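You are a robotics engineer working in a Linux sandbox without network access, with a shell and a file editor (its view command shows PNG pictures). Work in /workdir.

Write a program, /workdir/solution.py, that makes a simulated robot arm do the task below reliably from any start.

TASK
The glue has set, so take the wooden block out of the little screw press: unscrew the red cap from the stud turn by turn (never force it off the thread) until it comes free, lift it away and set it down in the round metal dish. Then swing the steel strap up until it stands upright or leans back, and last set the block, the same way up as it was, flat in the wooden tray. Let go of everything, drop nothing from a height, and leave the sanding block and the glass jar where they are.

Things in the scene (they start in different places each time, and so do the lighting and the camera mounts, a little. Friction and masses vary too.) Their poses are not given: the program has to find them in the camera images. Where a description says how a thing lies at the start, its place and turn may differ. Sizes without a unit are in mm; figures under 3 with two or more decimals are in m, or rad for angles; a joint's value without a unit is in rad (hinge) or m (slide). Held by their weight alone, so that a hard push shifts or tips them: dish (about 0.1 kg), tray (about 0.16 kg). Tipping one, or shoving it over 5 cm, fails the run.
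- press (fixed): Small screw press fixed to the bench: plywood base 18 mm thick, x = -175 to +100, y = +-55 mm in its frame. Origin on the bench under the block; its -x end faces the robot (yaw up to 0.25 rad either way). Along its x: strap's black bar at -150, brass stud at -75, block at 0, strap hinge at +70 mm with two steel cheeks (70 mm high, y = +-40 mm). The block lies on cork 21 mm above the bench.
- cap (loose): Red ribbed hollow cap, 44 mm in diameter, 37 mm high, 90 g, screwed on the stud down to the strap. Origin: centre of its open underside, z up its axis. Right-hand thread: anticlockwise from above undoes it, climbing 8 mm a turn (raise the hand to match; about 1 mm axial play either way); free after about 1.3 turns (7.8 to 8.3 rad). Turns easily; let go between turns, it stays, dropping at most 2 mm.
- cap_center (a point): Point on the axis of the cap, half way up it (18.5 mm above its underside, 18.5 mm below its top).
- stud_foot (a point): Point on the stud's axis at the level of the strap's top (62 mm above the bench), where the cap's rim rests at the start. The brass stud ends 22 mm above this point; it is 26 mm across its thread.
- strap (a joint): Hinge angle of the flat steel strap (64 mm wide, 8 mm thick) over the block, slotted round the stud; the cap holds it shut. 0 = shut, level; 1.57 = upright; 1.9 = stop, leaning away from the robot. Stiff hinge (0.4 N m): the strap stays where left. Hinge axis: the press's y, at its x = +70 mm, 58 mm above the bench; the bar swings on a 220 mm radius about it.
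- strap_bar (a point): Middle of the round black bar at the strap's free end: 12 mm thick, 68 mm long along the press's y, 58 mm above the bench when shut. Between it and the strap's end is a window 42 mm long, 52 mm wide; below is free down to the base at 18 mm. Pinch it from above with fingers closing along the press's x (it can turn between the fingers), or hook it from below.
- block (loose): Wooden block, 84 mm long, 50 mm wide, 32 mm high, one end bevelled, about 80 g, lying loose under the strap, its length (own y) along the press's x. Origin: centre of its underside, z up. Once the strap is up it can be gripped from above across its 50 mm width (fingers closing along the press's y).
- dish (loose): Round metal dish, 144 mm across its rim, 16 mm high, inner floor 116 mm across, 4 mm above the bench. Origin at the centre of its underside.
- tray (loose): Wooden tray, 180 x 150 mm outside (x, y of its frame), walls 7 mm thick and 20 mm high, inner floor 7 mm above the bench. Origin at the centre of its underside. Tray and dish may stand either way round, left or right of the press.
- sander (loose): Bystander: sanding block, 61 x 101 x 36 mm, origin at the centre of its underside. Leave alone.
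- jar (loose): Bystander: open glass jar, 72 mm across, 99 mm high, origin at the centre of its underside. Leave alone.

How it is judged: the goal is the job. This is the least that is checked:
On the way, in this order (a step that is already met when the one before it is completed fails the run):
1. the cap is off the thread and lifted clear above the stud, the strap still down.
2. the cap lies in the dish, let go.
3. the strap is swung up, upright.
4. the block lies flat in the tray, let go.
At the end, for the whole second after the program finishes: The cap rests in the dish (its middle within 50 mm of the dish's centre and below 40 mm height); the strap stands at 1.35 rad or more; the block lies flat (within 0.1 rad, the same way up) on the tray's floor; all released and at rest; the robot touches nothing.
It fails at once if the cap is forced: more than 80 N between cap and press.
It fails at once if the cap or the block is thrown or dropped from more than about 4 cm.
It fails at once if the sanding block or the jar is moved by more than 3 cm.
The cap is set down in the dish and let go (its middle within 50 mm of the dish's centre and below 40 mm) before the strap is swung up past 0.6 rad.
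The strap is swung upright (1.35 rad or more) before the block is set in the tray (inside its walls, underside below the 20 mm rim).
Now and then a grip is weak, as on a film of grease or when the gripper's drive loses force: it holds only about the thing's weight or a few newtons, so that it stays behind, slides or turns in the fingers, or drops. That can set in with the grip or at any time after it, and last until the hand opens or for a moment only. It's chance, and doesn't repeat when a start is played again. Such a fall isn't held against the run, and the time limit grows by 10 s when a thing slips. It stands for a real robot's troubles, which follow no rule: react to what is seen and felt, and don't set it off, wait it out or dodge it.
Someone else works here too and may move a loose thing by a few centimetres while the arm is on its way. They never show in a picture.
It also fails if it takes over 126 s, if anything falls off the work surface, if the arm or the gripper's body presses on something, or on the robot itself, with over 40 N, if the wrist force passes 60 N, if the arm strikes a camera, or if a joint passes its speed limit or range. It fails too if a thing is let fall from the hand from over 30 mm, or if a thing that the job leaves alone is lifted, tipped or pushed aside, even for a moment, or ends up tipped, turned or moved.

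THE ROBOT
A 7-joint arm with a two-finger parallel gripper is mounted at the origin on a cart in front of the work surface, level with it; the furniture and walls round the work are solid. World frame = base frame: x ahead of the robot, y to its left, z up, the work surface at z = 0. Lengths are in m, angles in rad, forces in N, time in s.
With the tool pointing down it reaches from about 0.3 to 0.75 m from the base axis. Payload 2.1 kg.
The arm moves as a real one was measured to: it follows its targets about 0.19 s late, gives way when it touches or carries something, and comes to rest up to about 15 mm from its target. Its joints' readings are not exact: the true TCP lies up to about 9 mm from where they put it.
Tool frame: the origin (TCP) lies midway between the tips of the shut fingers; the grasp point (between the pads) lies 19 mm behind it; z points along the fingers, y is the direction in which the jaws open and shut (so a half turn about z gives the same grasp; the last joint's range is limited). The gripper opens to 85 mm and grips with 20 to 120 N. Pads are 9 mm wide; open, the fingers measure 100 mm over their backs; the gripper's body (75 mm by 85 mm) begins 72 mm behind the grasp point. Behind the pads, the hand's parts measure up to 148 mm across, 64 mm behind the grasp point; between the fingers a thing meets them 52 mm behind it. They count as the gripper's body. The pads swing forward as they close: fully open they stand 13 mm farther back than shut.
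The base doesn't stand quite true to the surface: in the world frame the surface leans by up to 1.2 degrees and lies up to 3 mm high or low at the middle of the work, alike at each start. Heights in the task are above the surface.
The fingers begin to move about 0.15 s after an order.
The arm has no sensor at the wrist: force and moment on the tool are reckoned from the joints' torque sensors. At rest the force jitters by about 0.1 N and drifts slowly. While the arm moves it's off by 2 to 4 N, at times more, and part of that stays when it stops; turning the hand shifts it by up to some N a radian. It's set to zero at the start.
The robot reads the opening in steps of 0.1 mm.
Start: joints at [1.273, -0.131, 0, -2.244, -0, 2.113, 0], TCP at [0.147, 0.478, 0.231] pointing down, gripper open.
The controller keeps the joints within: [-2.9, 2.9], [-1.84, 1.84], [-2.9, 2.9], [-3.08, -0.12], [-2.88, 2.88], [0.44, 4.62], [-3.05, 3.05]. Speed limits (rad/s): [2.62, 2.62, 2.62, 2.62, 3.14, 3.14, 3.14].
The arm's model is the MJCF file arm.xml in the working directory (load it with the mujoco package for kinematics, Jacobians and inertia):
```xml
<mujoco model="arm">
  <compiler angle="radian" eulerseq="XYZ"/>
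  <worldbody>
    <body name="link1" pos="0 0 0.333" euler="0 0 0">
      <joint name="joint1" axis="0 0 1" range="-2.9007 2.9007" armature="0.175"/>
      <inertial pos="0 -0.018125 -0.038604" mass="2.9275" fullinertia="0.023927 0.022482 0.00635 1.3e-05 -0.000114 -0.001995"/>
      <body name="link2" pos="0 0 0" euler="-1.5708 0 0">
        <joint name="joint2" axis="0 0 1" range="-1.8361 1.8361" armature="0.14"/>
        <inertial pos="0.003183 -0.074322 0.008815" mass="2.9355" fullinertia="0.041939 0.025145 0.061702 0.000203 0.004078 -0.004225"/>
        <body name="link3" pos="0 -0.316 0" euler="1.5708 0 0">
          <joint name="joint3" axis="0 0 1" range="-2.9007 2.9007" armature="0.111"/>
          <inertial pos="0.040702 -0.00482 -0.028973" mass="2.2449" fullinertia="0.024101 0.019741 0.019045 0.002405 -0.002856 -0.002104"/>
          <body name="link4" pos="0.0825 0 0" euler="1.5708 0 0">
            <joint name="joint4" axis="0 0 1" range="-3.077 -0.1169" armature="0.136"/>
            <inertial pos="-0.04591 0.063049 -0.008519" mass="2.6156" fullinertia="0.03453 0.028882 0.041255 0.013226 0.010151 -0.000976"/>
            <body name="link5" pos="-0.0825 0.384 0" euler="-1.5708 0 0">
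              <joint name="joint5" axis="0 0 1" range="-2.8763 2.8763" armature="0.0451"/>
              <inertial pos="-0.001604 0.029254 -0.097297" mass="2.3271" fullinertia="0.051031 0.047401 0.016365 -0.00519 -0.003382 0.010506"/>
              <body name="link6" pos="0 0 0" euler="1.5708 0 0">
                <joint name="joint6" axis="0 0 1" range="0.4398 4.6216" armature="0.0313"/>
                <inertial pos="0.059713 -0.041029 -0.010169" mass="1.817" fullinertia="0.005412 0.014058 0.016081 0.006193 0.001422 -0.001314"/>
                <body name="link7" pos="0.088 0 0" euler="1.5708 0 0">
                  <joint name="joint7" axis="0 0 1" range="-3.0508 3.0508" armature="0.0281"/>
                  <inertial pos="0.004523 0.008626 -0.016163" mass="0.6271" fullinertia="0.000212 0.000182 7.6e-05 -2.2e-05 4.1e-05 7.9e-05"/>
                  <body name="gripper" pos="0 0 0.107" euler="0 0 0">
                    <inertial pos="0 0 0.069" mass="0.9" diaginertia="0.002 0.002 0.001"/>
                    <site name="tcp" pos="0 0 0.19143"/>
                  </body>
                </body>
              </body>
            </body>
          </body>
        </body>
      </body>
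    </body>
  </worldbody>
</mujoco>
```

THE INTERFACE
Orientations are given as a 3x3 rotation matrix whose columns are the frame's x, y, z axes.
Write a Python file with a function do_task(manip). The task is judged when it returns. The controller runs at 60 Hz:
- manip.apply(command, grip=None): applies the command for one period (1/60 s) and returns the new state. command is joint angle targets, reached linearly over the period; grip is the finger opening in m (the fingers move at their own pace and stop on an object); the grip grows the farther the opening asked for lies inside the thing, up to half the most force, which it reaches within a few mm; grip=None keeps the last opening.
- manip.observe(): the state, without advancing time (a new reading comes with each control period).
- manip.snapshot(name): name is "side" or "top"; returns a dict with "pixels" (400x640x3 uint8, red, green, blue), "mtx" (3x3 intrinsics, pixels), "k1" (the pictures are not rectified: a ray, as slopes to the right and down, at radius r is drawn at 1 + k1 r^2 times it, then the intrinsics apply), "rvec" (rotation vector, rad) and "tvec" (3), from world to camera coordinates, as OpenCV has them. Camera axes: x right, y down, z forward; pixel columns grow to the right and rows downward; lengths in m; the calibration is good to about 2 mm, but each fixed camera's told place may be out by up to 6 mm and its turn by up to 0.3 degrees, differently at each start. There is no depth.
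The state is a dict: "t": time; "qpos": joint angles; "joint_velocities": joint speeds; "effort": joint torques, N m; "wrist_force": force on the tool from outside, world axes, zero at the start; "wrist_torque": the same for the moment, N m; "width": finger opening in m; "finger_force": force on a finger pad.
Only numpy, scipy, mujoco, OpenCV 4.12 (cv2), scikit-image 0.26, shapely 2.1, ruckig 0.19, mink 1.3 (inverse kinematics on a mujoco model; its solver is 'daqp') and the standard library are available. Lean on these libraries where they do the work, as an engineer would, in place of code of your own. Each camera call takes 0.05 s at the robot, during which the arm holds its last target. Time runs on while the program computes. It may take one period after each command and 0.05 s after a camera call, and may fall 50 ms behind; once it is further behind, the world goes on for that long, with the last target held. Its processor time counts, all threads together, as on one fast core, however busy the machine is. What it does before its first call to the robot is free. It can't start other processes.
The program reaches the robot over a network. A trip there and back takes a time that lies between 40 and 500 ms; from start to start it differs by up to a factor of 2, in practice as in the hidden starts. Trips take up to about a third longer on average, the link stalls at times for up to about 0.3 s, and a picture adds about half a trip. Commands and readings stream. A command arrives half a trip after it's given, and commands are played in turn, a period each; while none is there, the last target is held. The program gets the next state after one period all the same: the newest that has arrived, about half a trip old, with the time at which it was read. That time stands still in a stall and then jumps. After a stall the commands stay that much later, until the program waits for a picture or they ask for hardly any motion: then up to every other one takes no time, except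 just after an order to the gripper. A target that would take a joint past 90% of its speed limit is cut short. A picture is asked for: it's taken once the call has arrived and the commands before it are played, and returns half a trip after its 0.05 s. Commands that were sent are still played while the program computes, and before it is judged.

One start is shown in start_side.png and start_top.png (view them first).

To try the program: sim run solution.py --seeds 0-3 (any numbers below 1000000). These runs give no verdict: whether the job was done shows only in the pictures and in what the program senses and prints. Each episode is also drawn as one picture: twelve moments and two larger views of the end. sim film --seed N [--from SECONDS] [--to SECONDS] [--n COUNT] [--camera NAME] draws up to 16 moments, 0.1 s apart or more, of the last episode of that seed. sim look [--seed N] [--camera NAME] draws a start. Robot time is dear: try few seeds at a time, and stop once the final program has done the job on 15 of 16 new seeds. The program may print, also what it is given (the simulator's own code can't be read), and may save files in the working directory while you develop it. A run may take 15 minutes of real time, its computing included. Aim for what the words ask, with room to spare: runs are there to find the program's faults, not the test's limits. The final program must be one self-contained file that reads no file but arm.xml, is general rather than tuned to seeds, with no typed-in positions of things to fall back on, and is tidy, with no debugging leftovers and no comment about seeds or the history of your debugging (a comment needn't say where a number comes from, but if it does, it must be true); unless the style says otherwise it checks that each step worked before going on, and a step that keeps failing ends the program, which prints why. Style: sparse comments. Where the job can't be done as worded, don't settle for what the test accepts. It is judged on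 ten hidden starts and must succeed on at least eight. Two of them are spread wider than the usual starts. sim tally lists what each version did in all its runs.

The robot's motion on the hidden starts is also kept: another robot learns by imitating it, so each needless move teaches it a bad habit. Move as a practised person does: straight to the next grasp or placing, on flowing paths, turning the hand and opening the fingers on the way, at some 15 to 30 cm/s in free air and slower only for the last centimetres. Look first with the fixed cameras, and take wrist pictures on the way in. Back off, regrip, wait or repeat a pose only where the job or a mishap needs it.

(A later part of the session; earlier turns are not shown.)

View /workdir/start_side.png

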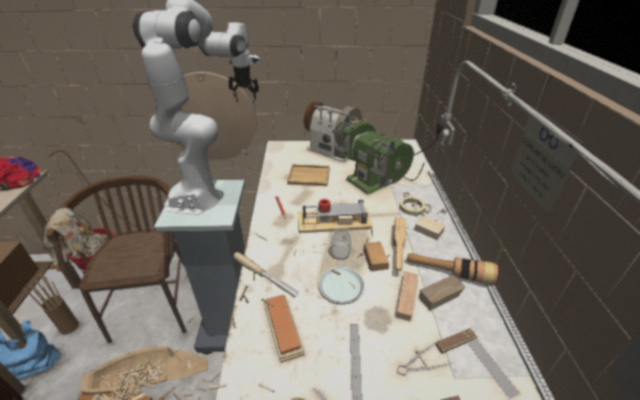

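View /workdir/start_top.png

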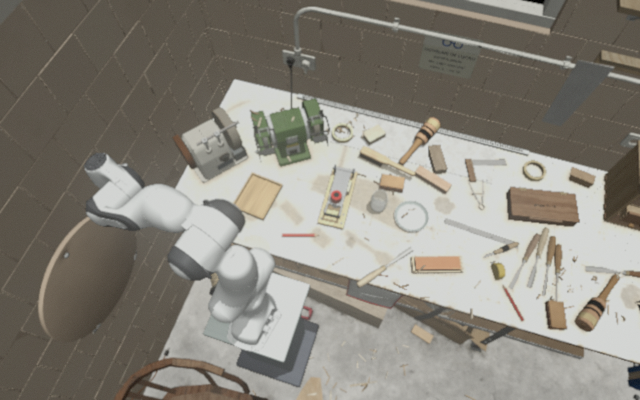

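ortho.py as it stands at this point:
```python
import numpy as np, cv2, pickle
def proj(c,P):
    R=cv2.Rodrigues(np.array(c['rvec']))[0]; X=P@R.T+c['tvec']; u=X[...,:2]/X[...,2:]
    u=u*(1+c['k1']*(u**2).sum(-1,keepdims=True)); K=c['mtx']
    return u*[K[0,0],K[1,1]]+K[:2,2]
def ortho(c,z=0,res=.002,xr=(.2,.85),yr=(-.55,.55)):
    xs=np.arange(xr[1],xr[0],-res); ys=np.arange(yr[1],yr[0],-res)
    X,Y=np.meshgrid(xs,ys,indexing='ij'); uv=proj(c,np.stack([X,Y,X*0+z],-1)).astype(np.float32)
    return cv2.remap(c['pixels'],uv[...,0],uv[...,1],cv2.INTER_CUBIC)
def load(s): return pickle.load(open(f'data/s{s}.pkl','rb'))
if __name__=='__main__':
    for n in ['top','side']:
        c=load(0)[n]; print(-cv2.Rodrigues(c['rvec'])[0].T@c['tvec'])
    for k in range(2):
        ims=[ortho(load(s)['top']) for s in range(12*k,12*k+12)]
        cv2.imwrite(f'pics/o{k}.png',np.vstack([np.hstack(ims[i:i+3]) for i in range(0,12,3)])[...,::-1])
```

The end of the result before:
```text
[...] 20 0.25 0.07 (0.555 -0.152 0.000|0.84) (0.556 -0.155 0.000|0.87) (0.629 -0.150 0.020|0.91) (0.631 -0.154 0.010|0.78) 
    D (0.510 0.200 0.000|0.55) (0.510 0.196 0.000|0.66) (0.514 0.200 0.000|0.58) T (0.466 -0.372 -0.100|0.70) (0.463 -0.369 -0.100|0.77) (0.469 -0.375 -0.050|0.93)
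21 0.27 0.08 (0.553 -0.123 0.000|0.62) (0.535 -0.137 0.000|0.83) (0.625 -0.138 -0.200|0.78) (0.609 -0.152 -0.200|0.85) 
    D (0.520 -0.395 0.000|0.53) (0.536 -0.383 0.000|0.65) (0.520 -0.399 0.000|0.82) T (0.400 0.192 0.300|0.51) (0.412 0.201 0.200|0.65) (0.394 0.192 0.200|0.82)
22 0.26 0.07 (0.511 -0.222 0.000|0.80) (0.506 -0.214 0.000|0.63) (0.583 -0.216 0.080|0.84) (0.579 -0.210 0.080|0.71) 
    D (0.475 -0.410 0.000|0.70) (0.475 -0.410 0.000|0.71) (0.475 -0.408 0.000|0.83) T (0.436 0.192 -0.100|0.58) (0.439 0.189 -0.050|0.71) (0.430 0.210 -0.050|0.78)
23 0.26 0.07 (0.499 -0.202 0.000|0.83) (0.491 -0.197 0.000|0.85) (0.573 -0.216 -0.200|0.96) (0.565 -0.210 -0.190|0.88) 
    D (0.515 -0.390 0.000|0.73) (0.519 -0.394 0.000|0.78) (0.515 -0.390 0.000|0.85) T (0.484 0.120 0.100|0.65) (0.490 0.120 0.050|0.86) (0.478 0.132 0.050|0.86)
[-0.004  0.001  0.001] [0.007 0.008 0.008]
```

```bash
cd /workdir; cat > e1_tail.py <<'E'
import mujoco, mink, pickle
from scipy.spatial.transform import Rotation
cv2.setNumThreads(1)
def do_task(manip):
    m=mujoco.MjModel.from_xml_path('arm.xml'); cfg=mink.Configuration(m); d=mujoco.MjData(m)
    task=mink.FrameTask('tcp','site',1.0,0.5); post=mink.PostureTask(m,cost=[0,0,.03,0,0,0,0]); post.set_target(np.zeros(7))
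    s=manip.observe(); cfg.update(s['qpos']); L=[]; S=[]
    def snap():
        x=[manip.snapshot(n) for n in ['top','side']]; S.append(x); return [View(a) for a in x]
    V=snap()
    c=cap_shape(CAP_SEAT).match(V,WORK_CENTRE,WORK_HALF,res=.006)
    C=np.mean([cap_shape(CAP_SEAT).match([v],c[0],.025,res=.001)[0] for v in V],0); print(C)
    T=cfg.get_transform_frame_to_world('tcp','site'); R=T.rotation().as_matrix()
    cur=np.r_[T.translation(),np.arctan2(R[1,0],R[0,0])]; print(cur)
    def step(p,g=None):
        R=Rotation.from_euler('z',p[3]).as_matrix()@np.diag([1,-1,-1.])
        task.set_target(mink.SE3.from_rotation_and_translation(mink.SO3.from_matrix(R),p[:3]))
        for _ in range(2): cfg.integrate_inplace(mink.solve_ik(cfg,[task,post],1.,'daqp',damping=1e-6),1.)
        s=manip.apply(cfg.q,g); d.qpos[:]=s['qpos']; mujoco.mj_kinematics(m,d)
        L.append(dict(s,des=p.copy(),cmd=cfg.q,p=d.site_xpos[0].copy(),R=d.site_xmat[0].reshape(3,3).copy()))
    def go(p,T,g=None):
        nonlocal cur
        p=np.array(p,float)
        for u in np.linspace(0,1,int(T*60)): step(cur+(p-cur)*(10*u**3-15*u**4+6*u**5),g)
        cur=p
    go([*C,.16,-3.14],3); go(cur,1)
    for dp in [(.03,0,0),(-.03,0,0),(0,.03,0),(0,-.03,0),(0,0,.03),(0,0,-.07)]:
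        go(cur+[*dp,0],1); go(cur,.7)
    snap()
    go([*C,.076,-3.14],1); go(cur,.7); snap()
    go(cur,1.5,.035)
    go(cur+[0,0,.004,3.14],3); go(cur,.7)
    for dp in [(.01,0,0),(-.02,0,0),(.01,0,0),(0,.01,0),(0,-.02,0),(0,.01,0),(0,0,.008),(0,0,-.016),(0,0,.008)]:
        go(cur+[*dp,0],.8); go(cur,.4)
    snap(); go(cur,1,.085)
    pickle.dump((L,S),open('/workdir/data/e1.pkl','wb'))
E
cat vis.py e1_tail.py > e1.py; sim run e1.py --seeds 0; python3 -c "import matplotlib; print('mpl')"
```

```text
seed 0: ran (37.76 s, 0.05 s of it while the program computed)
  peaks (forces smoothed over 0.04 s; joint_speed as a share of its limit): {'wrist_N': 8.08, 'joint_speed': 0.62}
  printed:
    [ 0.4905 -0.1065]
    [0.14742581 0.47824779 0.232098   1.27171524]
seed 0 drawn, picture: /workdir/pics/film_25_0.png
1 run
Traceback (most recent call last):
  File "<string>", line 1, in <module>
    import matplotlib; print('mpl')
    ^^^^^^^^^^^^^^^^^
ModuleNotFoundError: No module named 'matplotlib'
```

```bash
cd /workdir; python3 - <<'E'
from ortho import *
np.set_printoptions(precision=1,suppress=True,linewidth=200,sign=' ',floatmode='fixed')
L,S=pickle.load(open('data/e1.pkl','rb'))
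for i in range(0,len(L),12):
    l=L[i]; print('%.2f'%l['t'],l['des']*[1e3,1e3,1e3,1],'e',(l['p']-l['des'][:3])*1e3,'F',l['wrist_force'],'M',l['wrist_torque']*10,'w %.1f %.0f'%(l['width']*1e3,l['finger_force']),((l['qpos']-l['cmd'])*1e3).round().astype(int))
rows=[]
for x in S[1:]:
    r=[]
    for c in x:
        u=proj(c,np.array([.5,-.11,.12])).astype(int)
        r.append(cv2.resize(c['pixels'][u[1]-60:u[1]+50,u[0]-80:u[0]+80],None,fx=4,fy=4,interpolation=cv2.INTER_CUBIC))
    rows.append(np.hstack(r))
cv2.imwrite('pics/o1.png',np.vstack(rows)[...,::-1])
E
```

View /workdir/pics/o1.png

```text
0.72 [ 147.4  478.2  232.1    1.3] e [ 0.0  0.0 -0.0] F [-0.0 -0.1  0.0] M [-0.0  0.1  0.1] w 85.4 0 [ 1 -1 -1 -2  0  2  0]
0.93 [ 148.4  476.7  231.9    1.3] e [-0.9  1.6  0.2] F [-0.0 -0.1  0.0] M [-0.1  0.0 -0.0] w 85.4 0 [ 4  2 -1  3  0  1 -9]
1.16 [ 154.1  466.8  230.7    1.2] e [-6.6 11.4  1.4] F [ 0.0 -0.1 -0.0] M [-0.1  0.0  0.1] w 85.4 0 [ 21  23  -2  29   0  -4 -66]
1.30 [ 167.6  443.9  227.9    1.0] e [-19.5  34.2   4.2] F [-0.1 -0.1  0.2] M [-0.2  0.2  0.1] w 85.4 0 [  63   72   -3   88    0  -15 -197]
1.55 [ 189.8  406.0  223.2    0.7] e [-34.9  68.8   8.1] F [-0.1  0.7  0.1] M [ 0.9  0.0 -0.0] w 85.4 0 [ 126  146   -5  174    0  -28 -366]
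1.73 [ 220.4  353.9  216.8    0.3] e [-53.4 106.1  10.4] F [ 1.2  1.2 -1.1] M [ 1.1 -2.7 -0.6] w 85.4 0 [ 214  219   -6  249    0  -40 -540]
1.94 [257.7 290.4 208.9  -0.1] e [-68.3 134.5  13.6] F [ 3.1  0.3 -1.1] M [ 0.1 -5.7 -1.0] w 85.4 0 [ 315  248   -9  274    0  -50 -661]
2.11 [299.2 219.5 200.2  -0.7] e [-85.4 164.6  18.5] F [ 3.8 -1.5 -1.9] M [-3.1 -7.3 -1.2] w 85.4 0 [ 441  228  -12  259    0  -64 -779]
2.31 [342.2 146.2 191.2  -1.2] e [-92.6 177.0  21.2] F [ 5.5 -4.6 -0.4] M [ -7.7 -10.2  -2.4] w 85.4 0 [ 524  123  -17  171    0  -84 -814]
2.54 [383.6  75.7 182.5  -1.8] e [-87.8 164.5  20.8] F [  4.8 -10.0  -0.7] M [-16.6  -9.5  -4.1] w 85.4 0 [ 503  -37  -21   35    0 -103 -771]
2.76 [420.4  13.0 174.7  -2.2] e [-88.0 157.1  21.0] F [  3.1 -12.6  -1.3] M [-22.0  -5.9  -5.5] w 85.4 0 [ 459 -168  -23  -84    0 -108 -786]
2.94 [450.3 -38.0 168.5  -2.6] e [-85.9 145.6  22.5] F [  0.8 -14.2   0.2] M [-24.4  -2.4  -5.9] w 85.4 0 [ 388 -259  -23 -177    0  -89 -768]
3.13 [471.8 -74.6 163.9  -2.9] e [-76.6 116.0  19.8] F [ -3.9 -16.0  -1.2] M [-27.1   5.6  -6.5] w 85.4 0 [ 279 -280  -23 -225    0  -52 -676]
3.31 [484.6 -96.4 161.2  -3.1] e [-62.4  87.3  17.2] F [ -6.9 -13.8  -0.9] M [-23.2  11.0  -5.6] w 85.4 0 [ 194 -242  -23 -211    0  -29 -543]
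3.52 [ 489.8 -105.3  160.2   -3.1] e [-40.3  49.7  11.6] F [ -9.1 -10.7  -0.2] M [-18.7  15.1  -4.7] w 85.4 0 [ 110 -154  -23 -141    0  -16 -340]
3.74 [ 490.5 -106.5  160.0   -3.1] e [-20.8  18.7   5.2] F [-9.5 -9.4 -1.3] M [-15.9  15.4  -3.7] w 85.4 0 [  50  -69  -22  -64    0  -15 -155]
3.92 [ 490.5 -106.5  160.0   -3.1] e [-10.7   4.8   1.9] F [-9.8 -8.9 -0.4] M [-15.4  16.2  -3.3] w 85.4 0 [ 25 -27 -21 -24   0 -15 -66]
4.13 [ 490.5 -106.5  160.0   -3.1] e [-5.8  0.1  0.3] F [-9.9 -8.0 -0.1] M [-14.0  16.2  -3.2] w 85.4 0 [ 16  -8 -18  -5   0 -15 -27]
4.34 [ 490.5 -106.5  160.0   -3.1] e [-4.8  0.7  0.4] F [-10.0  -7.5  -0.4] M [-13.6  16.1  -3.0] w 85.4 0 [ 16  -6 -17  -3   0 -15 -17]
4.54 [ 490.5 -106.5  160.0   -3.1] e [-4.7  0.8  0.4] F [-10.0  -7.6  -0.4] M [-13.6  16.0  -3.0] w 85.4 0 [ 16  -6 -16  -3   0 -15 -15]
4.71 [ 490.5 -106.5  160.0   -3.1] e [-4.7  0.9  0.4] F [-10.0  -7.6  -0.4] M [-13.7  16.2  -3.1] w 85.4 0 [ 16  -6 -16  -3   0 -15 -15]
4.95 [ 492.3 -106.5  160.0   -3.1] e [-6.5  0.9  0.4] F [-10.0  -7.6  -0.5] M [-13.7  16.0  -3.1] w 85.4 0 [ 15 -11 -16  -9   0 -14 -16]
5.14 [ 500.4 -106.5  160.0   -3.1] e [-14.6   0.9   0.4] F [-10.0  -7.6  -0.5] M [-13.7  16.0  -3.0] w 85.4 0 [ 11 -32 -16 -35   0  -9 -19]
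5.36 [ 511.5 -106.5  160.0   -3.1] e [-25.3   0.8   0.7] F [-10.1  -7.5  -0.5] M [-13.6  16.2  -3.2] w 85.4 0 [  7 -62 -16 -72   0  -1 -24]
5.55 [ 519.1 -106.5  160.0   -3.1] e [-28.8   0.5   1.7] F [-10.1  -7.8  -0.5] M [-13.9  16.1  -3.1] w 85.4 0 [  4 -76 -15 -87   0   4 -25]
5.75 [ 520.5 -106.5  160.0   -3.1] e [-20.3  -0.1   2.4] F [-9.6 -8.2 -0.3] M [-14.7  15.6  -3.0] w 85.4 0 [  4 -57 -12 -64   0   5 -22]
5.90 [ 520.5 -106.5  160.0   -3.1] e [-11.8  -0.7   2.0] F [-9.5 -8.2 -0.5] M [-14.4  15.5  -3.1] w 85.4 0 [  4 -35 -10 -39   0   5 -20]
6.15 [ 520.5 -106.5  160.0   -3.1] e [-3.5 -1.6  0.2] F [-9.3 -7.6 -1.0] M [-13.3  15.2  -3.1] w 85.4 0 [  4 -10  -8 -13   0   5 -18]
6.36 [ 520.5 -106.5  160.0   -3.1] e [-2.4 -1.8 -0.3] F [-9.3 -7.7 -1.0] M [-13.6  14.9  -2.9] w 85.4 0 [  4  -6  -8  -9   0   5 -17]
6.54 [ 520.2 -106.5  160.0   -3.1] e [-2.0 -1.9 -0.2] F [-9.3 -7.7 -1.0] M [-13.5  15.1  -3.0] w 85.4 0 [  4  -6  -8  -8   0   5 -17]
6.76 [ 515.4 -106.5  160.0   -3.1] e [ 2.8 -1.9 -0.2] F [-9.3 -7.7 -1.0] M [-13.4  15.2  -3.0] w 85.4 0 [  6   7  -8   8   0   1 -16]
6.95 [ 505.0 -106.5  160.0   -3.1] e [13.2 -1.8 -0.2] F [-9.4 -7.7 -1.0] M [-13.5  15.2  -3.0] w 85.4 0 [ 10  35  -8  44   0  -6 -11]
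7.15 [ 494.9 -106.5  160.0   -3.1] e [23.3 -1.9 -0.2] F [-9.4 -7.7 -1.0] M [-13.5  15.1  -3.1] w 85.4 0 [ 14  63  -8  77   0 -12  -7]
7.36 [ 490.7 -106.5  160.0   -3.1] e [25.2 -1.4 -2.0] F [-8.8 -8.1 -1.0] M [-14.2  14.3  -2.8] w 85.4 0 [ 15  74  -8  86   0 -15  -6]
7.53 [ 490.5 -106.5  160.0   -3.1] e [17.6 -0.7 -4.5] F [-8.1 -8.0 -1.0] M [-14.2  12.8  -2.3] w 85.4 0 [ 14  62  -8  67   0 -15  -5]
7.74 [ 490.5 -106.5  160.0   -3.1] e [ 9.0 -0.5 -3.8] F [-8.2 -7.3 -1.2] M [-12.9  12.7  -2.2] w 85.4 0 [ 11  40  -8  41   0 -15  -5]
7.96 [ 490.5 -106.5  160.0   -3.1] e [ 6.0 -0.1 -2.3] F [-8.0 -7.5 -1.0] M [-13.1  12.6  -2.0] w 85.4 0 [ 10  29  -8  31   0 -15  -5]
8.12 [ 490.5 -106.5  160.0   -3.1] e [ 5.7 -0.0 -2.3] F [-7.9 -7.4 -0.9] M [-13.1  12.4  -2.1] w 85.4 0 [ 10  28  -8  30   0 -15  -5]
8.30 [ 490.5 -104.7  160.0   -3.1] e [ 5.6 -1.8 -2.4] F [-7.8 -7.5 -1.0] M [-13.1  12.3  -2.2] w 85.4 0 [  7  29  -8  31   0 -15  -9]
8.52 [490.5 -96.6 160.0  -3.1] e [ 5.6 -9.9 -2.4] F [-7.9 -7.5 -0.9] M [-13.2  12.4  -2.1] w 85.4 0 [ -9  33  -8  37   0 -16 -25]
8.76 [490.5 -85.5 160.0  -3.1] e [  5.5 -21.0  -2.5] F [-7.8 -7.5 -0.9] M [-13.2  12.2  -2.1] w 85.4 0 [-31  39  -8  43   0 -17 -47]
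8.95 [490.5 -77.9 160.0  -3.1] e [  5.1 -26.7  -2.8] F [-8.4 -8.2 -0.7] M [-14.3  13.2  -2.3] w 85.4 0 [-45  41  -5  46   0 -18 -60]
9.16 [490.5 -76.5 160.0  -3.1] e [  5.2 -18.0  -3.0] F [-9.0 -8.3 -0.5] M [-14.7  14.4  -2.5] w 85.4 0 [-31  38  -3  41   0 -18 -46]
9.34 [490.5 -76.5 160.0  -3.1] e [ 5.3 -7.6 -2.8] F [-8.8 -8.0  0.2] M [-14.8  14.2  -2.5] w 85.4 0 [-12  33  -1  36   0 -18 -27]
9.53 [490.5 -76.5 160.0  -3.1] e [ 5.0 -3.1 -2.6] F [-8.9 -8.4 -0.3] M [-15.0  14.2  -2.3] w 85.4 0 [ -3  30  -1  32   0 -18 -18]
9.76 [490.5 -76.5 160.0  -3.1] e [ 4.8 -3.0 -2.5] F [-9.1 -8.8 -0.3] M [-15.6  14.6  -2.6] w 85.4 0 [ -3  29  -1  32   0 -18 -18]
9.91 [490.5 -76.8 160.0  -3.1] e [ 4.8 -2.7 -2.5] F [-9.1 -8.8 -0.2] M [-15.7  14.6  -2.4] w 85.4 0 [ -3  29  -1  32   0 -18 -17]
10.13 [490.5 -81.6 160.0  -3.1] e [ 4.8  2.1 -2.5] F [-9.0 -8.7 -0.2] M [-15.6  14.5  -2.5] w 85.4 0 [  7  27  -1  29   0 -18  -7]
10.35 [490.5 -92.0 160.0  -3.1] e [ 4.8 12.5 -2.5] F [-9.1 -8.7 -0.2] M [-15.7  14.5  -2.4] w 85.4 0 [ 27  22  -1  23   0 -17  13]
10.56 [ 490.5 -102.1  160.0   -3.1] e [ 4.6 21.7 -2.5] F [-9.1 -8.1 -0.0] M [-15.1  14.8  -2.6] w 85.4 0 [ 45  16  -1  16   0 -15  33]
10.73 [ 490.5 -106.3  160.0   -3.1] e [ 3.5 19.4 -2.5] F [-9.1 -8.2  0.4] M [-14.9  14.8  -2.5] w 85.4 0 [ 41  14  -1  13   0 -15  41]
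10.95 [ 490.5 -106.5  160.0   -3.1] e [ 1.6  9.3 -2.5] F [-9.3 -7.7  0.0] M [-13.9  14.9  -2.6] w 85.4 0 [ 21  14  -2  13   0 -15  29]
11.16 [ 490.5 -106.5  160.0   -3.1] e [ 0.3  3.0 -2.5] F [-9.8 -8.1 -0.6] M [-14.2  15.5  -2.7] w 85.4 0 [  8  14  -2  13   0 -15  17]
11.35 [ 490.5 -106.5  160.0   -3.1] e [ 0.1  2.3 -2.5] F [-9.9 -8.0 -0.7] M [-14.2  15.9  -2.8] w 85.4 0 [  7  14  -2  13   0 -15  16]
11.54 [ 490.5 -106.5  160.0   -3.1] e [ 0.2  2.3 -2.5] F [-9.9 -7.9 -0.6] M [-14.2  15.9  -2.7] w 85.4 0 [  7  14  -2  13   0 -15  16]
11.75 [ 490.5 -106.5  161.8   -3.1] e [ 0.2  2.3 -4.3] F [-9.9 -8.0 -0.6] M [-14.2  15.9  -2.8] w 85.4 0 [  7  17  -2  11   0 -10  16]
11.88 [ 490.5 -106.5  169.9   -3.1] e [  0.2   2.3 -12.4] F [-9.8 -8.0 -0.6] M [-14.3  15.7  -2.8] w 85.4 0 [ 7 29 -2  3  0 11 16]
12.16 [ 490.5 -106.5  181.0   -3.1] e [  0.2   2.3 -23.5] F [-9.8 -7.9 -0.7] M [-14.1  15.7  -2.7] w 85.4 0 [  7  45  -2 -10   0  40  16]
12.34 [ 490.5 -106.5  188.6   -3.1] e [  1.9   1.9 -28.2] F [-10.3  -7.5  -0.7] M [-13.6  16.7  -3.2] w 85.4 0 [  7  52  -2 -17   0  59  16]
12.54 [ 490.5 -106.5  190.0   -3.1] e [  5.3   1.2 -20.4] F [-9.5 -7.7 -0.7] M [-13.7  15.4  -2.9] w 85.4 0 [  6  40  -2 -11   0  54  16]
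12.76 [ 490.5 -106.5  190.0   -3.1] e [ 5.8  1.1 -8.9] F [-9.2 -7.3 -0.3] M [-12.9  15.0  -2.9] w 85.4 0 [ 7 23 -2  0  0 30 16]
12.94 [ 490.5 -106.5  190.0   -3.1] e [ 5.8  1.1 -4.8] F [-9.0 -7.7 -0.4] M [-13.7  14.7  -2.8] w 85.4 0 [ 7 16 -2  2  0 22 16]
13.16 [ 490.5 -106.5  190.0   -3.1] e [ 5.7  1.1 -4.7] F [-8.8 -7.7 -0.6] M [-13.8  14.4  -2.7] w 85.4 0 [ 7 15 -2  2  0 21 16]
13.36 [ 490.5 -106.5  189.4   -3.1] e [ 5.7  1.1 -4.0] F [-8.9 -7.7 -0.5] M [-13.7  14.4  -2.8] w 85.4 0 [ 7 14 -2  3  0 20 16]
13.56 [ 490.5 -106.5  178.1   -3.1] e [ 5.7  1.1  7.2] F [-8.9 -7.8 -0.5] M [-13.8  14.6  -2.9] w 85.4 0 [ 7 -1 -2 17  0 -9 16]
13.71 [ 490.5 -106.5  153.9   -3.1] e [  5.7   1.1  31.4] F [-8.9 -7.8 -0.5] M [-13.8  14.5  -2.9] w 85.4 0 [  7 -38  -2  43   0 -72  16]
13.95 [ 490.5 -106.5  130.3   -3.1] e [  4.4   1.4  53.1] F [-9.5 -7.7  0.5] M [-13.7  15.5  -3.1] w 85.4 0 [   6  -77   -2   61    0 -133   16]
14.13 [ 490.5 -106.5  120.4   -3.1] e [  0.1   2.3  49.7] F [-9.7 -7.4  0.5] M [-13.3  15.9  -3.0] w 85.4 0 [   7  -78   -2   54    0 -142   16]
14.35 [ 490.5 -106.5  120.0   -3.1] e [-0.7  2.4 23.3] F [-9.6 -7.8 -0.4] M [-14.1  15.4  -2.8] w 85.4 0 [  6 -36  -2  28   0 -77  16]
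14.53 [ 490.5 -106.5  120.0   -3.1] e [-1.5  2.6  5.0] F [-9.8 -8.5 -0.2] M [-15.8  15.8  -2.7] w 85.4 0 [  7  -3  -2  17   0 -38  16]
14.76 [ 490.5 -106.5  120.0   -3.1] e [-1.3  2.6  0.2] F [-9.7 -8.5 -0.3] M [-15.3  15.4  -2.6] w 85.4 0 [  7   8  -2  16   0 -29  16]
15.81 [ 490.5 -106.5  120.0   -3.1] e [-1.2  2.5  0.2] F [-9.7 -8.6 -0.4] M [-15.3  15.4  -2.7] w 85.4 0 [  7   8  -2  16   0 -29  16]
15.99 [ 490.5 -106.5  117.3   -3.1] e [-1.2  2.5  2.9] F [-9.7 -8.6 -0.3] M [-15.3  15.3  -2.5] w 85.4 0 [  7   3  -2  18   0 -36  16]
16.21 [ 490.5 -106.5  105.5   -3.1] e [-1.2  2.6 14.7] F [-9.7 -8.6 -0.4] M [-15.3  15.5  -2.6] w 85.4 0 [  7 -20  -2  26   0 -66  16]
16.39 [ 490.5 -106.5   89.2   -3.1] e [-0.9  2.5 31.1] F [-9.9 -8.6 -0.3] M [-15.2  15.8  -2.7] w 85.4 0 [   7  -53   -2   34    0 -107   16]
16.62 [ 490.5 -106.5   78.1   -3.1] e [-0.1  2.3 36.3] F [-9.5 -8.2 -0.0] M [-14.6  15.3  -2.6] w 85.4 0 [   6  -67   -2   32    0 -113   16]
16.74 [ 490.5 -106.5   76.0   -3.1] e [-0.5  2.4 29.7] F [-9.9 -7.6 -0.6] M [-13.5  15.8  -2.9] w 85.4 0 [  7 -56  -2  26   0 -96  16]
17.01 [ 490.5 -106.5   76.0   -3.1] e [-1.0  2.5  9.8] F [-9.3 -9.1 -0.6] M [-16.2  14.8  -2.3] w 85.4 0 [  7 -16  -2  16   0 -48  16]
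17.22 [ 490.5 -106.5   76.0   -3.1] e [-1.2  2.5  1.8] F [-9.4 -8.2 -0.2] M [-14.9  15.0  -2.5] w 85.4 0 [  7   3  -2  15   0 -32  16]
17.40 [ 490.5 -106.5   76.0   -3.1] e [-1.2  2.5  1.3] F [-9.4 -8.5  0.1] M [-15.1  15.0  -2.4] w 85.4 0 [  7   4  -2  15   0 -31  16]
18.37 [ 490.5 -106.5   76.0   -3.1] e [-1.1  2.5  1.3] F [-9.5 -8.6 -0.1] M [-15.3  15.2  -2.5] w 85.4 0 [  6   4  -2  15   0 -31  16]
18.62 [ 490.5 -106.5   76.0   -3.1] e [-1.1  2.5  1.3] F [-9.4 -8.6 -0.2] M [-15.4  15.1  -2.5] w 85.4 0 [  7   4  -2  15   0 -31  16]
18.82 [ 490.5 -106.5   76.0   -3.1] e [-1.1  2.5  1.3] F [-9.4 -8.5 -0.4] M [-15.4  15.1  -2.5] w 75.8 0 [  6   4  -2  15   0 -31  16]
19.02 [ 490.5 -106.5   76.0   -3.1] e [-0.8 -1.3  2.4] F [ -9.9 -13.4   3.1] M [-29.0  17.0  -2.2] w 44.6 2 [  5   2  -6  16  -6 -30  15]
19.19 [ 490.5 -106.5   76.0   -3.1] e [-0.7 -3.7  3.3] F [-9.3 -9.2  2.2] M [-18.3  15.1  -2.4] w 41.1 61 [  1   1  -7  16  -6 -29  11]
19.40 [ 490.5 -106.5   76.0   -3.1] e [-0.7 -3.5  3.3] F [-9.2 -9.1  1.9] M [-17.6  14.9  -2.4] w 41.1 61 [  1   1  -7  16  -6 -29  11]
19.62 [ 490.5 -106.5   76.0   -3.1] e [-0.7 -3.5  3.3] F [-9.1 -9.1  1.8] M [-17.5  14.9  -2.4] w 41.1 61 [  1   1  -7  16  -6 -29  11]
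19.78 [ 490.5 -106.5   76.0   -3.1] e [-0.6 -3.5  3.3] F [-9.1 -9.0  1.9] M [-17.7  15.0  -2.4] w 41.1 61 [  1   1  -7  16  -6 -29  11]
20.02 [ 490.5 -106.5   76.0   -3.1] e [-0.7 -3.5  3.3] F [-9.2 -9.0  1.9] M [-17.6  14.9  -2.5] w 41.1 61 [  1   1  -7  16  -6 -29  20]
20.23 [ 490.5 -106.5   76.1   -3.1] e [-0.7 -3.6  3.2] F [-9.1 -9.1  1.8] M [-17.6  14.8  -2.4] w 41.1 61 [  1   1  -7  16  -6 -29  73]
20.38 [ 490.5 -106.5   76.2   -3.0] e [-0.7 -3.5  3.0] F [-9.5 -9.2  2.3] M [-17.5  16.0  -2.5] w 41.1 61 [  1   1  -7  16  -6 -29 192]
20.62 [ 490.5 -106.5   76.5   -2.8] e [-0.6 -3.3  2.8] F [-9.0 -9.1  3.1] M [-17.4  15.3  -2.5] w 41.1 61 [  1   2  -6  16  -6 -28 351]
20.82 [ 490.5 -106.5   76.9   -2.5] e [-0.5 -3.1  2.5] F [ -9.8 -10.1   4.5] M [-19.8  17.0  -3.2] w 41.1 61 [  1   3  -6  16  -6 -27 519]
21.02 [ 490.5 -106.5   77.3   -2.1] e [-0.6 -3.6  2.1] F [-10.8 -12.9   4.3] M [-27.0  19.7  -3.8] w 41.1 61 [  1   3  -6  16  -6 -26 675]
21.23 [ 490.5 -106.5   77.8   -1.8] e [-0.8 -4.5  1.7] F [ -9.2 -15.2   4.7] M [-32.3  16.1  -4.7] w 41.1 61 [  0   4  -8  16  -6 -25 834]
21.43 [ 490.5 -106.5   78.3   -1.4] e [-0.2 -5.7  1.5] F [ -5.1 -17.0  -1.1] M [-35.9   6.8  -5.0] w 41.1 61 [ -1   5  -8  16  -6 -21 915]
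21.62 [ 490.5 -106.5   78.8   -1.0] e [ 1.1 -6.7  1.4] F [ -1.9 -19.2  -2.1] M [-38.9   0.6  -6.3] w 41.1 61 [ -2   6  -9  15  -6 -15 929]
21.77 [ 490.5 -106.5   79.2   -0.6] e [ 2.4 -7.0  1.3] F [  1.0 -17.2  -0.7] M [-34.2  -5.0  -6.3] w 41.1 61 [ -2   7  -9  15  -6  -9 977]
22.02 [ 490.5 -106.5   79.5   -0.4] e [ 4.1 -7.2  1.6] F [  4.6 -15.6  -1.0] M [-29.1 -12.9  -6.7] w 41.1 61 [ -2   8  -9  16  -6  -4 770]
22.15 [ 490.5 -106.5   79.8   -0.2] e [ 4.9 -6.5  1.7] F [  6.3 -14.3  -0.6] M [-26.5 -15.4  -6.5] w 41.1 61 [ -2   9  -7  16  -6  -2 742]
22.43 [ 490.5 -106.5   79.9   -0.1] e [ 6.1 -5.4  2.0] F [  8.0 -10.2   0.6] M [-18.5 -17.3  -5.2] w 41.1 61 [ -2   9  -5  17  -6  -1 437]
22.62 [ 490.5 -106.5   80.0   -0.0] e [ 6.4 -4.8  2.1] F [ 7.7 -9.9  0.7] M [-17.8 -16.7  -5.0] w 41.1 61 [ -2   9  -3  17  -6  -1 346]
22.82 [ 490.5 -106.5   80.0    0.0] e [ 6.6 -4.6  2.2] F [ 8.1 -7.7  1.2] M [-13.5 -16.5  -4.5] w 41.1 61 [ -2   9  -3  18  -6  -1 198]
22.98 [ 490.5 -106.5   80.0    0.0] e [ 6.9 -4.5  2.4] F [ 7.7 -7.5  1.9] M [-12.8 -16.0  -4.0] w 41.1 61 [-2  9 -3 18 -6 -1 99]
23.21 [ 490.5 -106.5   80.0    0.0] e [ 7.0 -4.3  2.5] F [ 7.3 -7.3  2.2] M [-12.2 -14.8  -3.9] w 41.1 61 [-2  9 -2 18 -6 -1 32]
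23.40 [ 490.5 -106.5   80.0    0.0] e [ 7.0 -4.2  2.5] F [ 7.1 -7.1  2.3] M [-12.0 -14.4  -3.7] w 41.1 61 [-2  9 -2 18 -6 -1 18]
23.62 [ 490.7 -106.5   80.0    0.0] e [ 6.9 -4.2  2.5] F [ 7.1 -7.1  2.3] M [-11.9 -14.5  -3.8] w 41.1 61 [-2  9 -2 18 -6  0 15]
23.81 [ 493.4 -106.5   80.0    0.0] e [ 4.2 -4.2  2.5] F [ 7.0 -7.2  2.5] M [-12.0 -14.3  -3.7] w 41.1 61 [-3  2 -2  9 -6  2 13]
24.00 [ 498.0 -106.5   80.0    0.0] e [-0.4 -4.2  2.5] F [ 6.9 -7.2  2.3] M [-12.2 -13.9  -3.8] w 41.1 61 [-5 -9 -2 -7 -6  7 11]
24.06 [ 500.4 -106.5   80.0    0.0] e [-2.8 -4.2  2.5] F [ 6.8 -7.3  2.1] M [-12.3 -13.6  -3.7] w 41.1 61 [ -6 -15  -2 -15  -6   9  10]
24.38 [ 500.5 -106.5   80.0    0.0] e [-2.7 -4.0  2.6] F [ 5.7 -7.6  1.2] M [-13.3  -9.9  -3.6] w 41.1 61 [ -5 -15  -2 -15  -6   9  10]
24.62 [ 500.5 -106.5   80.0    0.0] e [-2.5 -3.8  2.7] F [ 5.6 -7.2  0.2] M [-12.2  -9.6  -3.6] w 41.1 61 [ -5 -15  -2 -15  -6   9  10]
24.82 [ 500.2 -106.5   80.0    0.0] e [-1.2 -3.0  2.7] F [ 5.1 -6.8  0.3] M [-11.3  -8.4  -3.4] w 41.1 61 [ -3 -12  -2 -11  -6   9  10]
25.02 [ 494.7 -106.5   80.0    0.0] e [ 5.0 -2.8  2.5] F [ 5.1 -6.9  0.3] M [-11.3  -8.5  -3.4] w 41.1 61 [ 0  3 -2  9 -6  4 12]
25.21 [ 485.6 -106.5   80.0    0.0] e [14.2 -2.8  2.5] F [ 5.1 -6.8  0.3] M [-11.3  -8.6  -3.5] w 41.1 61 [ 4 25 -2 40 -6 -5 16]
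25.43 [ 480.7 -106.5   80.0    0.0] e [18.9 -2.7  2.4] F [ 5.8 -7.0  1.1] M [-11.8 -10.7  -3.5] w 41.1 61 [  6  36  -2  56  -6 -10  18]
25.62 [ 480.5 -106.5   80.0    0.0] e [18.3 -2.6  2.3] F [ 6.9 -7.3  2.6] M [-12.2 -13.4  -3.6] w 41.1 61 [  6  35  -2  54  -6 -10  18]
25.78 [ 480.5 -106.5   80.0    0.0] e [16.5 -2.4  2.5] F [ 9.6 -8.0  0.6] M [-14.4 -22.3  -3.3] w 41.1 61 [ 6 30 -2 48 -6 -8 18]
26.03 [ 480.7 -106.5   80.0    0.0] e [16.3 -2.4  2.5] F [ 9.4 -8.2  1.0] M [-15.1 -21.4  -3.5] w 41.1 61 [ 6 30 -2 47 -6 -7 17]
26.17 [ 483.4 -106.5   80.0    0.0] e [13.6 -2.3  2.5] F [ 9.3 -8.2  1.0] M [-15.1 -21.4  -3.4] w 41.1 61 [ 5 23 -2 38 -6 -5 16]
26.39 [ 488.0 -106.5   80.0    0.0] e [ 9.1 -2.3  2.5] F [ 9.4 -8.2  1.0] M [-15.1 -21.3  -3.4] w 41.1 61 [ 3 12 -2 23 -6 -1 14]
26.60 [ 490.4 -106.5   80.0    0.0] e [ 6.6 -2.3  2.5] F [ 9.1 -8.2  1.0] M [-14.9 -20.6  -3.4] w 41.1 61 [ 2  6 -2 14 -6  2 13]
26.79 [ 490.5 -106.5   80.0    0.0] e [ 6.6 -2.4  2.5] F [ 8.8 -8.1  0.6] M [-14.7 -19.5  -3.5] w 41.1 61 [ 2  6 -2 14 -6  2 13]
26.92 [ 490.5 -106.5   80.0    0.0] e [ 6.7 -2.4  2.6] F [ 8.4 -8.1  0.4] M [-14.4 -18.4  -3.4] w 41.1 61 [ 2  6 -2 14 -6  2 13]
27.19 [ 490.5 -106.3   80.0    0.0] e [ 6.7 -2.6  2.6] F [ 8.3 -8.0  0.5] M [-14.4 -18.2  -3.4] w 41.1 61 [ 2  6 -2 14 -6  2 13]
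27.38 [ 490.5 -103.6   80.0    0.0] e [ 6.7 -5.3  2.6] F [ 8.3 -8.0  0.5] M [-14.4 -18.2  -3.4] w 41.1 61 [-4  8 -2 16 -6  1  7]
27.63 [490.5 -99.0  80.0   0.0] e [ 6.7 -9.8  2.6] F [ 8.3 -8.0  0.4] M [-14.5 -18.2  -3.5] w 41.1 61 [-13  10  -2  20  -6   1  -2]
27.82 [490.5 -96.6  80.0   0.0] e [  6.7 -12.2   2.6] F [ 8.2 -8.9  0.5] M [-17.2 -17.7  -3.5] w 41.1 61 [-17  11  -2  21  -6   0  -6]
27.99 [490.5 -96.5  80.0   0.0] e [  6.7 -12.1   2.6] F [  7.9 -10.5   0.8] M [-21.8 -17.1  -3.5] w 41.1 61 [-17  11  -2  21  -6   0  -6]
28.18 [490.5 -96.5  80.0   0.0] e [  6.8 -12.0   2.6] F [  8.0 -11.7   0.7] M [-25.7 -17.7  -3.5] w 41.1 61 [-17  11  -2  21  -6   0  -7]
28.42 [490.5 -96.8  80.0   0.0] e [  6.8 -11.6   2.6] F [  8.0 -11.7   0.7] M [-25.8 -17.6  -3.5] w 41.1 61 [-16  11  -2  21  -6   0  -6]
28.42 [ 490.5 -102.3   80.0    0.0] e [ 6.8 -6.2  2.6] F [  8.0 -11.7   0.7] M [-25.8 -17.6  -3.5] w 41.1 61 [-6  8 -2 17 -6  1  5]
28.75 [ 490.5 -111.4   80.0    0.0] e [ 6.8  3.0  2.6] F [  8.1 -11.7   0.6] M [-25.7 -17.9  -3.5] w 41.1 61 [12  4 -2 11 -6  3 23]
29.02 [ 490.5 -116.3   80.0    0.0] e [ 6.8  7.8  2.6] F [  8.0 -11.7   0.5] M [-25.6 -17.5  -3.5] w 41.1 61 [22  1 -2  7 -6  4 32]
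29.19 [ 490.5 -116.5   80.0    0.0] e [ 6.8  7.9  2.6] F [ 8.2 -9.6  0.2] M [-19.2 -18.0  -3.5] w 41.1 61 [22  1 -3  7 -6  4 32]
29.40 [ 490.5 -116.5   80.0    0.0] e [ 6.7  7.1  2.7] F [ 7.7 -6.2  0.6] M [ -9.3 -16.6  -3.4] w 41.1 61 [21  1 -3  7 -6  4 30]
29.62 [ 490.5 -116.3   80.0    0.0] e [ 6.5  5.8  2.8] F [ 9.1 -4.2 -1.2] M [ -3.5 -20.6  -3.6] w 41.1 61 [18  1 -3  7 -6  4 26]
29.82 [ 490.5 -113.6   80.0    0.0] e [ 6.5  3.1  2.8] F [ 9.1 -4.3 -1.2] M [ -3.6 -20.8  -3.6] w 41.1 61 [13  2 -3  9 -6  4 20]
30.02 [ 490.5 -109.0   80.0    0.0] e [ 6.5 -1.5  2.8] F [ 9.1 -4.3 -1.2] M [ -3.7 -20.7  -3.6] w 41.1 61 [ 4  5 -3 13 -6  3 11]
30.15 [ 490.5 -106.6   80.0    0.0] e [ 6.5 -3.9  2.8] F [ 9.1 -4.5 -1.2] M [ -4.3 -20.6  -3.6] w 41.1 61 [-1  6 -3 15 -6  2  6]
30.43 [ 490.5 -106.5   80.0    0.0] e [ 6.6 -3.8  2.8] F [ 8.3 -6.3 -0.5] M [ -9.9 -18.1  -3.7] w 41.1 61 [-1  6 -2 15 -6  2  6]
30.62 [ 490.5 -106.5   80.0    0.0] e [ 6.6 -3.7  2.8] F [ 8.1 -6.6 -0.3] M [-10.7 -17.4  -3.7] w 41.1 61 [-1  6 -2 15 -6  2  6]
30.79 [ 490.5 -106.5   80.1    0.0] e [ 6.6 -3.7  2.6] F [ 7.8 -6.8 -0.3] M [-11.1 -16.6  -3.7] w 41.1 61 [-1  6 -2 15 -6  2  6]
31.02 [ 490.5 -106.5   82.3    0.0] e [ 6.6 -3.6  0.4] F [ 7.8 -6.8 -0.3] M [-11.2 -16.6  -3.7] w 41.1 61 [-1 11 -2 14 -6  8  6]
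31.23 [ 490.5 -106.5   86.0    0.0] e [ 6.6 -3.7 -3.2] F [ 7.8 -6.8 -0.2] M [-11.2 -16.7  -3.7] w 41.1 61 [-1 19 -2 12 -6 17  6]
31.38 [ 490.5 -106.5   87.9    0.0] e [ 6.6 -3.6 -5.2] F [ 7.8 -6.8 -0.3] M [-11.2 -16.7  -3.6] w 41.1 61 [-1 23 -2 11 -6 22  6]
31.62 [ 490.5 -106.5   88.0    0.0] e [ 6.7 -3.7 -5.2] F [ 7.3 -6.8 -0.7] M [-11.0 -15.2  -3.6] w 41.1 61 [-1 23 -2 12 -6 22  6]
31.82 [ 490.5 -106.5   88.0    0.0] e [ 6.7 -3.6 -5.1] F [ 7.2 -6.7 -0.8] M [-10.8 -14.5  -3.5] w 41.1 61 [-1 23 -2 12 -6 22  6]
32.02 [ 490.5 -106.5   87.7    0.0] e [ 6.7 -3.6 -4.9] F [ 7.2 -6.7 -0.9] M [-10.8 -14.5  -3.5] w 41.1 61 [-1 23 -2 12 -6 22  6]
32.22 [ 490.5 -106.5   83.4    0.0] e [ 6.7 -3.6 -0.5] F [ 7.2 -6.7 -0.9] M [-10.8 -14.6  -3.7] w 41.1 61 [-1 13 -2 14 -6 11  6]
32.38 [ 490.5 -106.5   76.1    0.0] e [ 6.8 -3.6  6.8] F [ 7.2 -6.7 -0.9] M [-10.8 -14.6  -3.6] w 41.1 61 [-1 -2 -2 16 -6 -8  6]
32.61 [ 490.5 -106.5   72.2    0.0] e [ 6.7 -3.6 10.7] F [ 7.2 -6.7 -0.8] M [-10.6 -14.6  -3.6] w 41.1 61 [ -1 -11  -2  18  -6 -18   6]
32.82 [ 490.5 -106.5   72.0    0.0] e [ 6.6 -3.6 10.6] F [ 7.1 -6.7  2.3] M [-10.4 -14.8  -3.6] w 41.1 61 [ -1 -11  -2  18  -6 -18   6]
33.00 [ 490.5 -106.5   72.0    0.0] e [ 6.6 -3.6 10.5] F [ 7.1 -6.7  3.6] M [-10.4 -14.8  -3.6] w 41.1 61 [ -1 -10  -2  18  -6 -18   6]
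33.21 [ 490.5 -106.5   72.1    0.0] e [ 6.6 -3.6 10.3] F [ 7.1 -6.7  3.5] M [-10.3 -14.9  -3.5] w 41.1 61 [ -1 -10  -2  18  -6 -18   6]
33.42 [ 490.5 -106.5   74.3    0.0] e [ 6.6 -3.6  8.2] F [ 7.1 -6.7  3.5] M [-10.3 -14.8  -3.5] w 41.1 61 [ -1  -5  -2  17  -6 -12   6]
33.59 [ 490.5 -106.5   78.0    0.0] e [ 6.6 -3.6  4.5] F [ 7.1 -6.7  3.6] M [-10.2 -14.8  -3.5] w 41.1 61 [-1  3 -2 16 -6 -3  6]
33.80 [ 490.5 -106.5   79.9    0.0] e [ 6.6 -3.6  2.6] F [ 7.2 -6.7  3.5] M [-10.2 -14.8  -3.4] w 41.1 61 [-1  7 -2 15 -6  2  6]
33.94 [ 490.5 -106.5   80.0    0.0] e [ 6.6 -3.6  2.5] F [ 7.0 -6.7  3.4] M [-10.2 -14.7  -3.5] w 41.1 61 [-1  7 -2 15 -6  2  6]
34.22 [ 490.5 -106.5   80.0    0.0] e [ 6.6 -3.6  2.5] F [ 6.8 -6.6  3.0] M [-10.1 -13.8  -3.5] w 41.1 61 [-1  7 -2 15 -6  2  6]
35.34 [ 490.5 -106.5   80.0    0.0] e [ 6.6 -3.6  2.5] F [ 6.8 -6.6  3.0] M [-10.1 -14.0  -3.4] w 41.1 61 [-1  7 -2 15 -6  2  6]
35.53 [ 490.5 -106.5   80.0    0.0] e [ 6.6 -3.6  2.5] F [ 6.8 -6.7  3.0] M [-10.2 -13.9  -3.4] w 41.1 61 [-1  7 -2 15 -6  2  6]
35.74 [ 490.5 -106.5   80.0    0.0] e [ 5.9 -3.4  1.9] F [ 5.2 -6.8  0.5] M [-10.5  -9.1  -3.4] w 62.0 0 [-1  7 -2 14 -6  2  6]
35.93 [ 490.5 -106.5   80.0    0.0] e [ 5.4 -3.3  1.6] F [ 5.0 -6.8  0.6] M [-10.9  -8.7  -3.2] w 85.0 0 [-1  7 -2 13 -6  2  6]
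36.14 [ 490.5 -106.5   80.0    0.0] e [ 5.4 -3.3  1.6] F [ 5.1 -6.8  0.6] M [-10.7  -8.9  -3.4] w 85.0 0 [-1  7 -2 13 -6  2  6]
```

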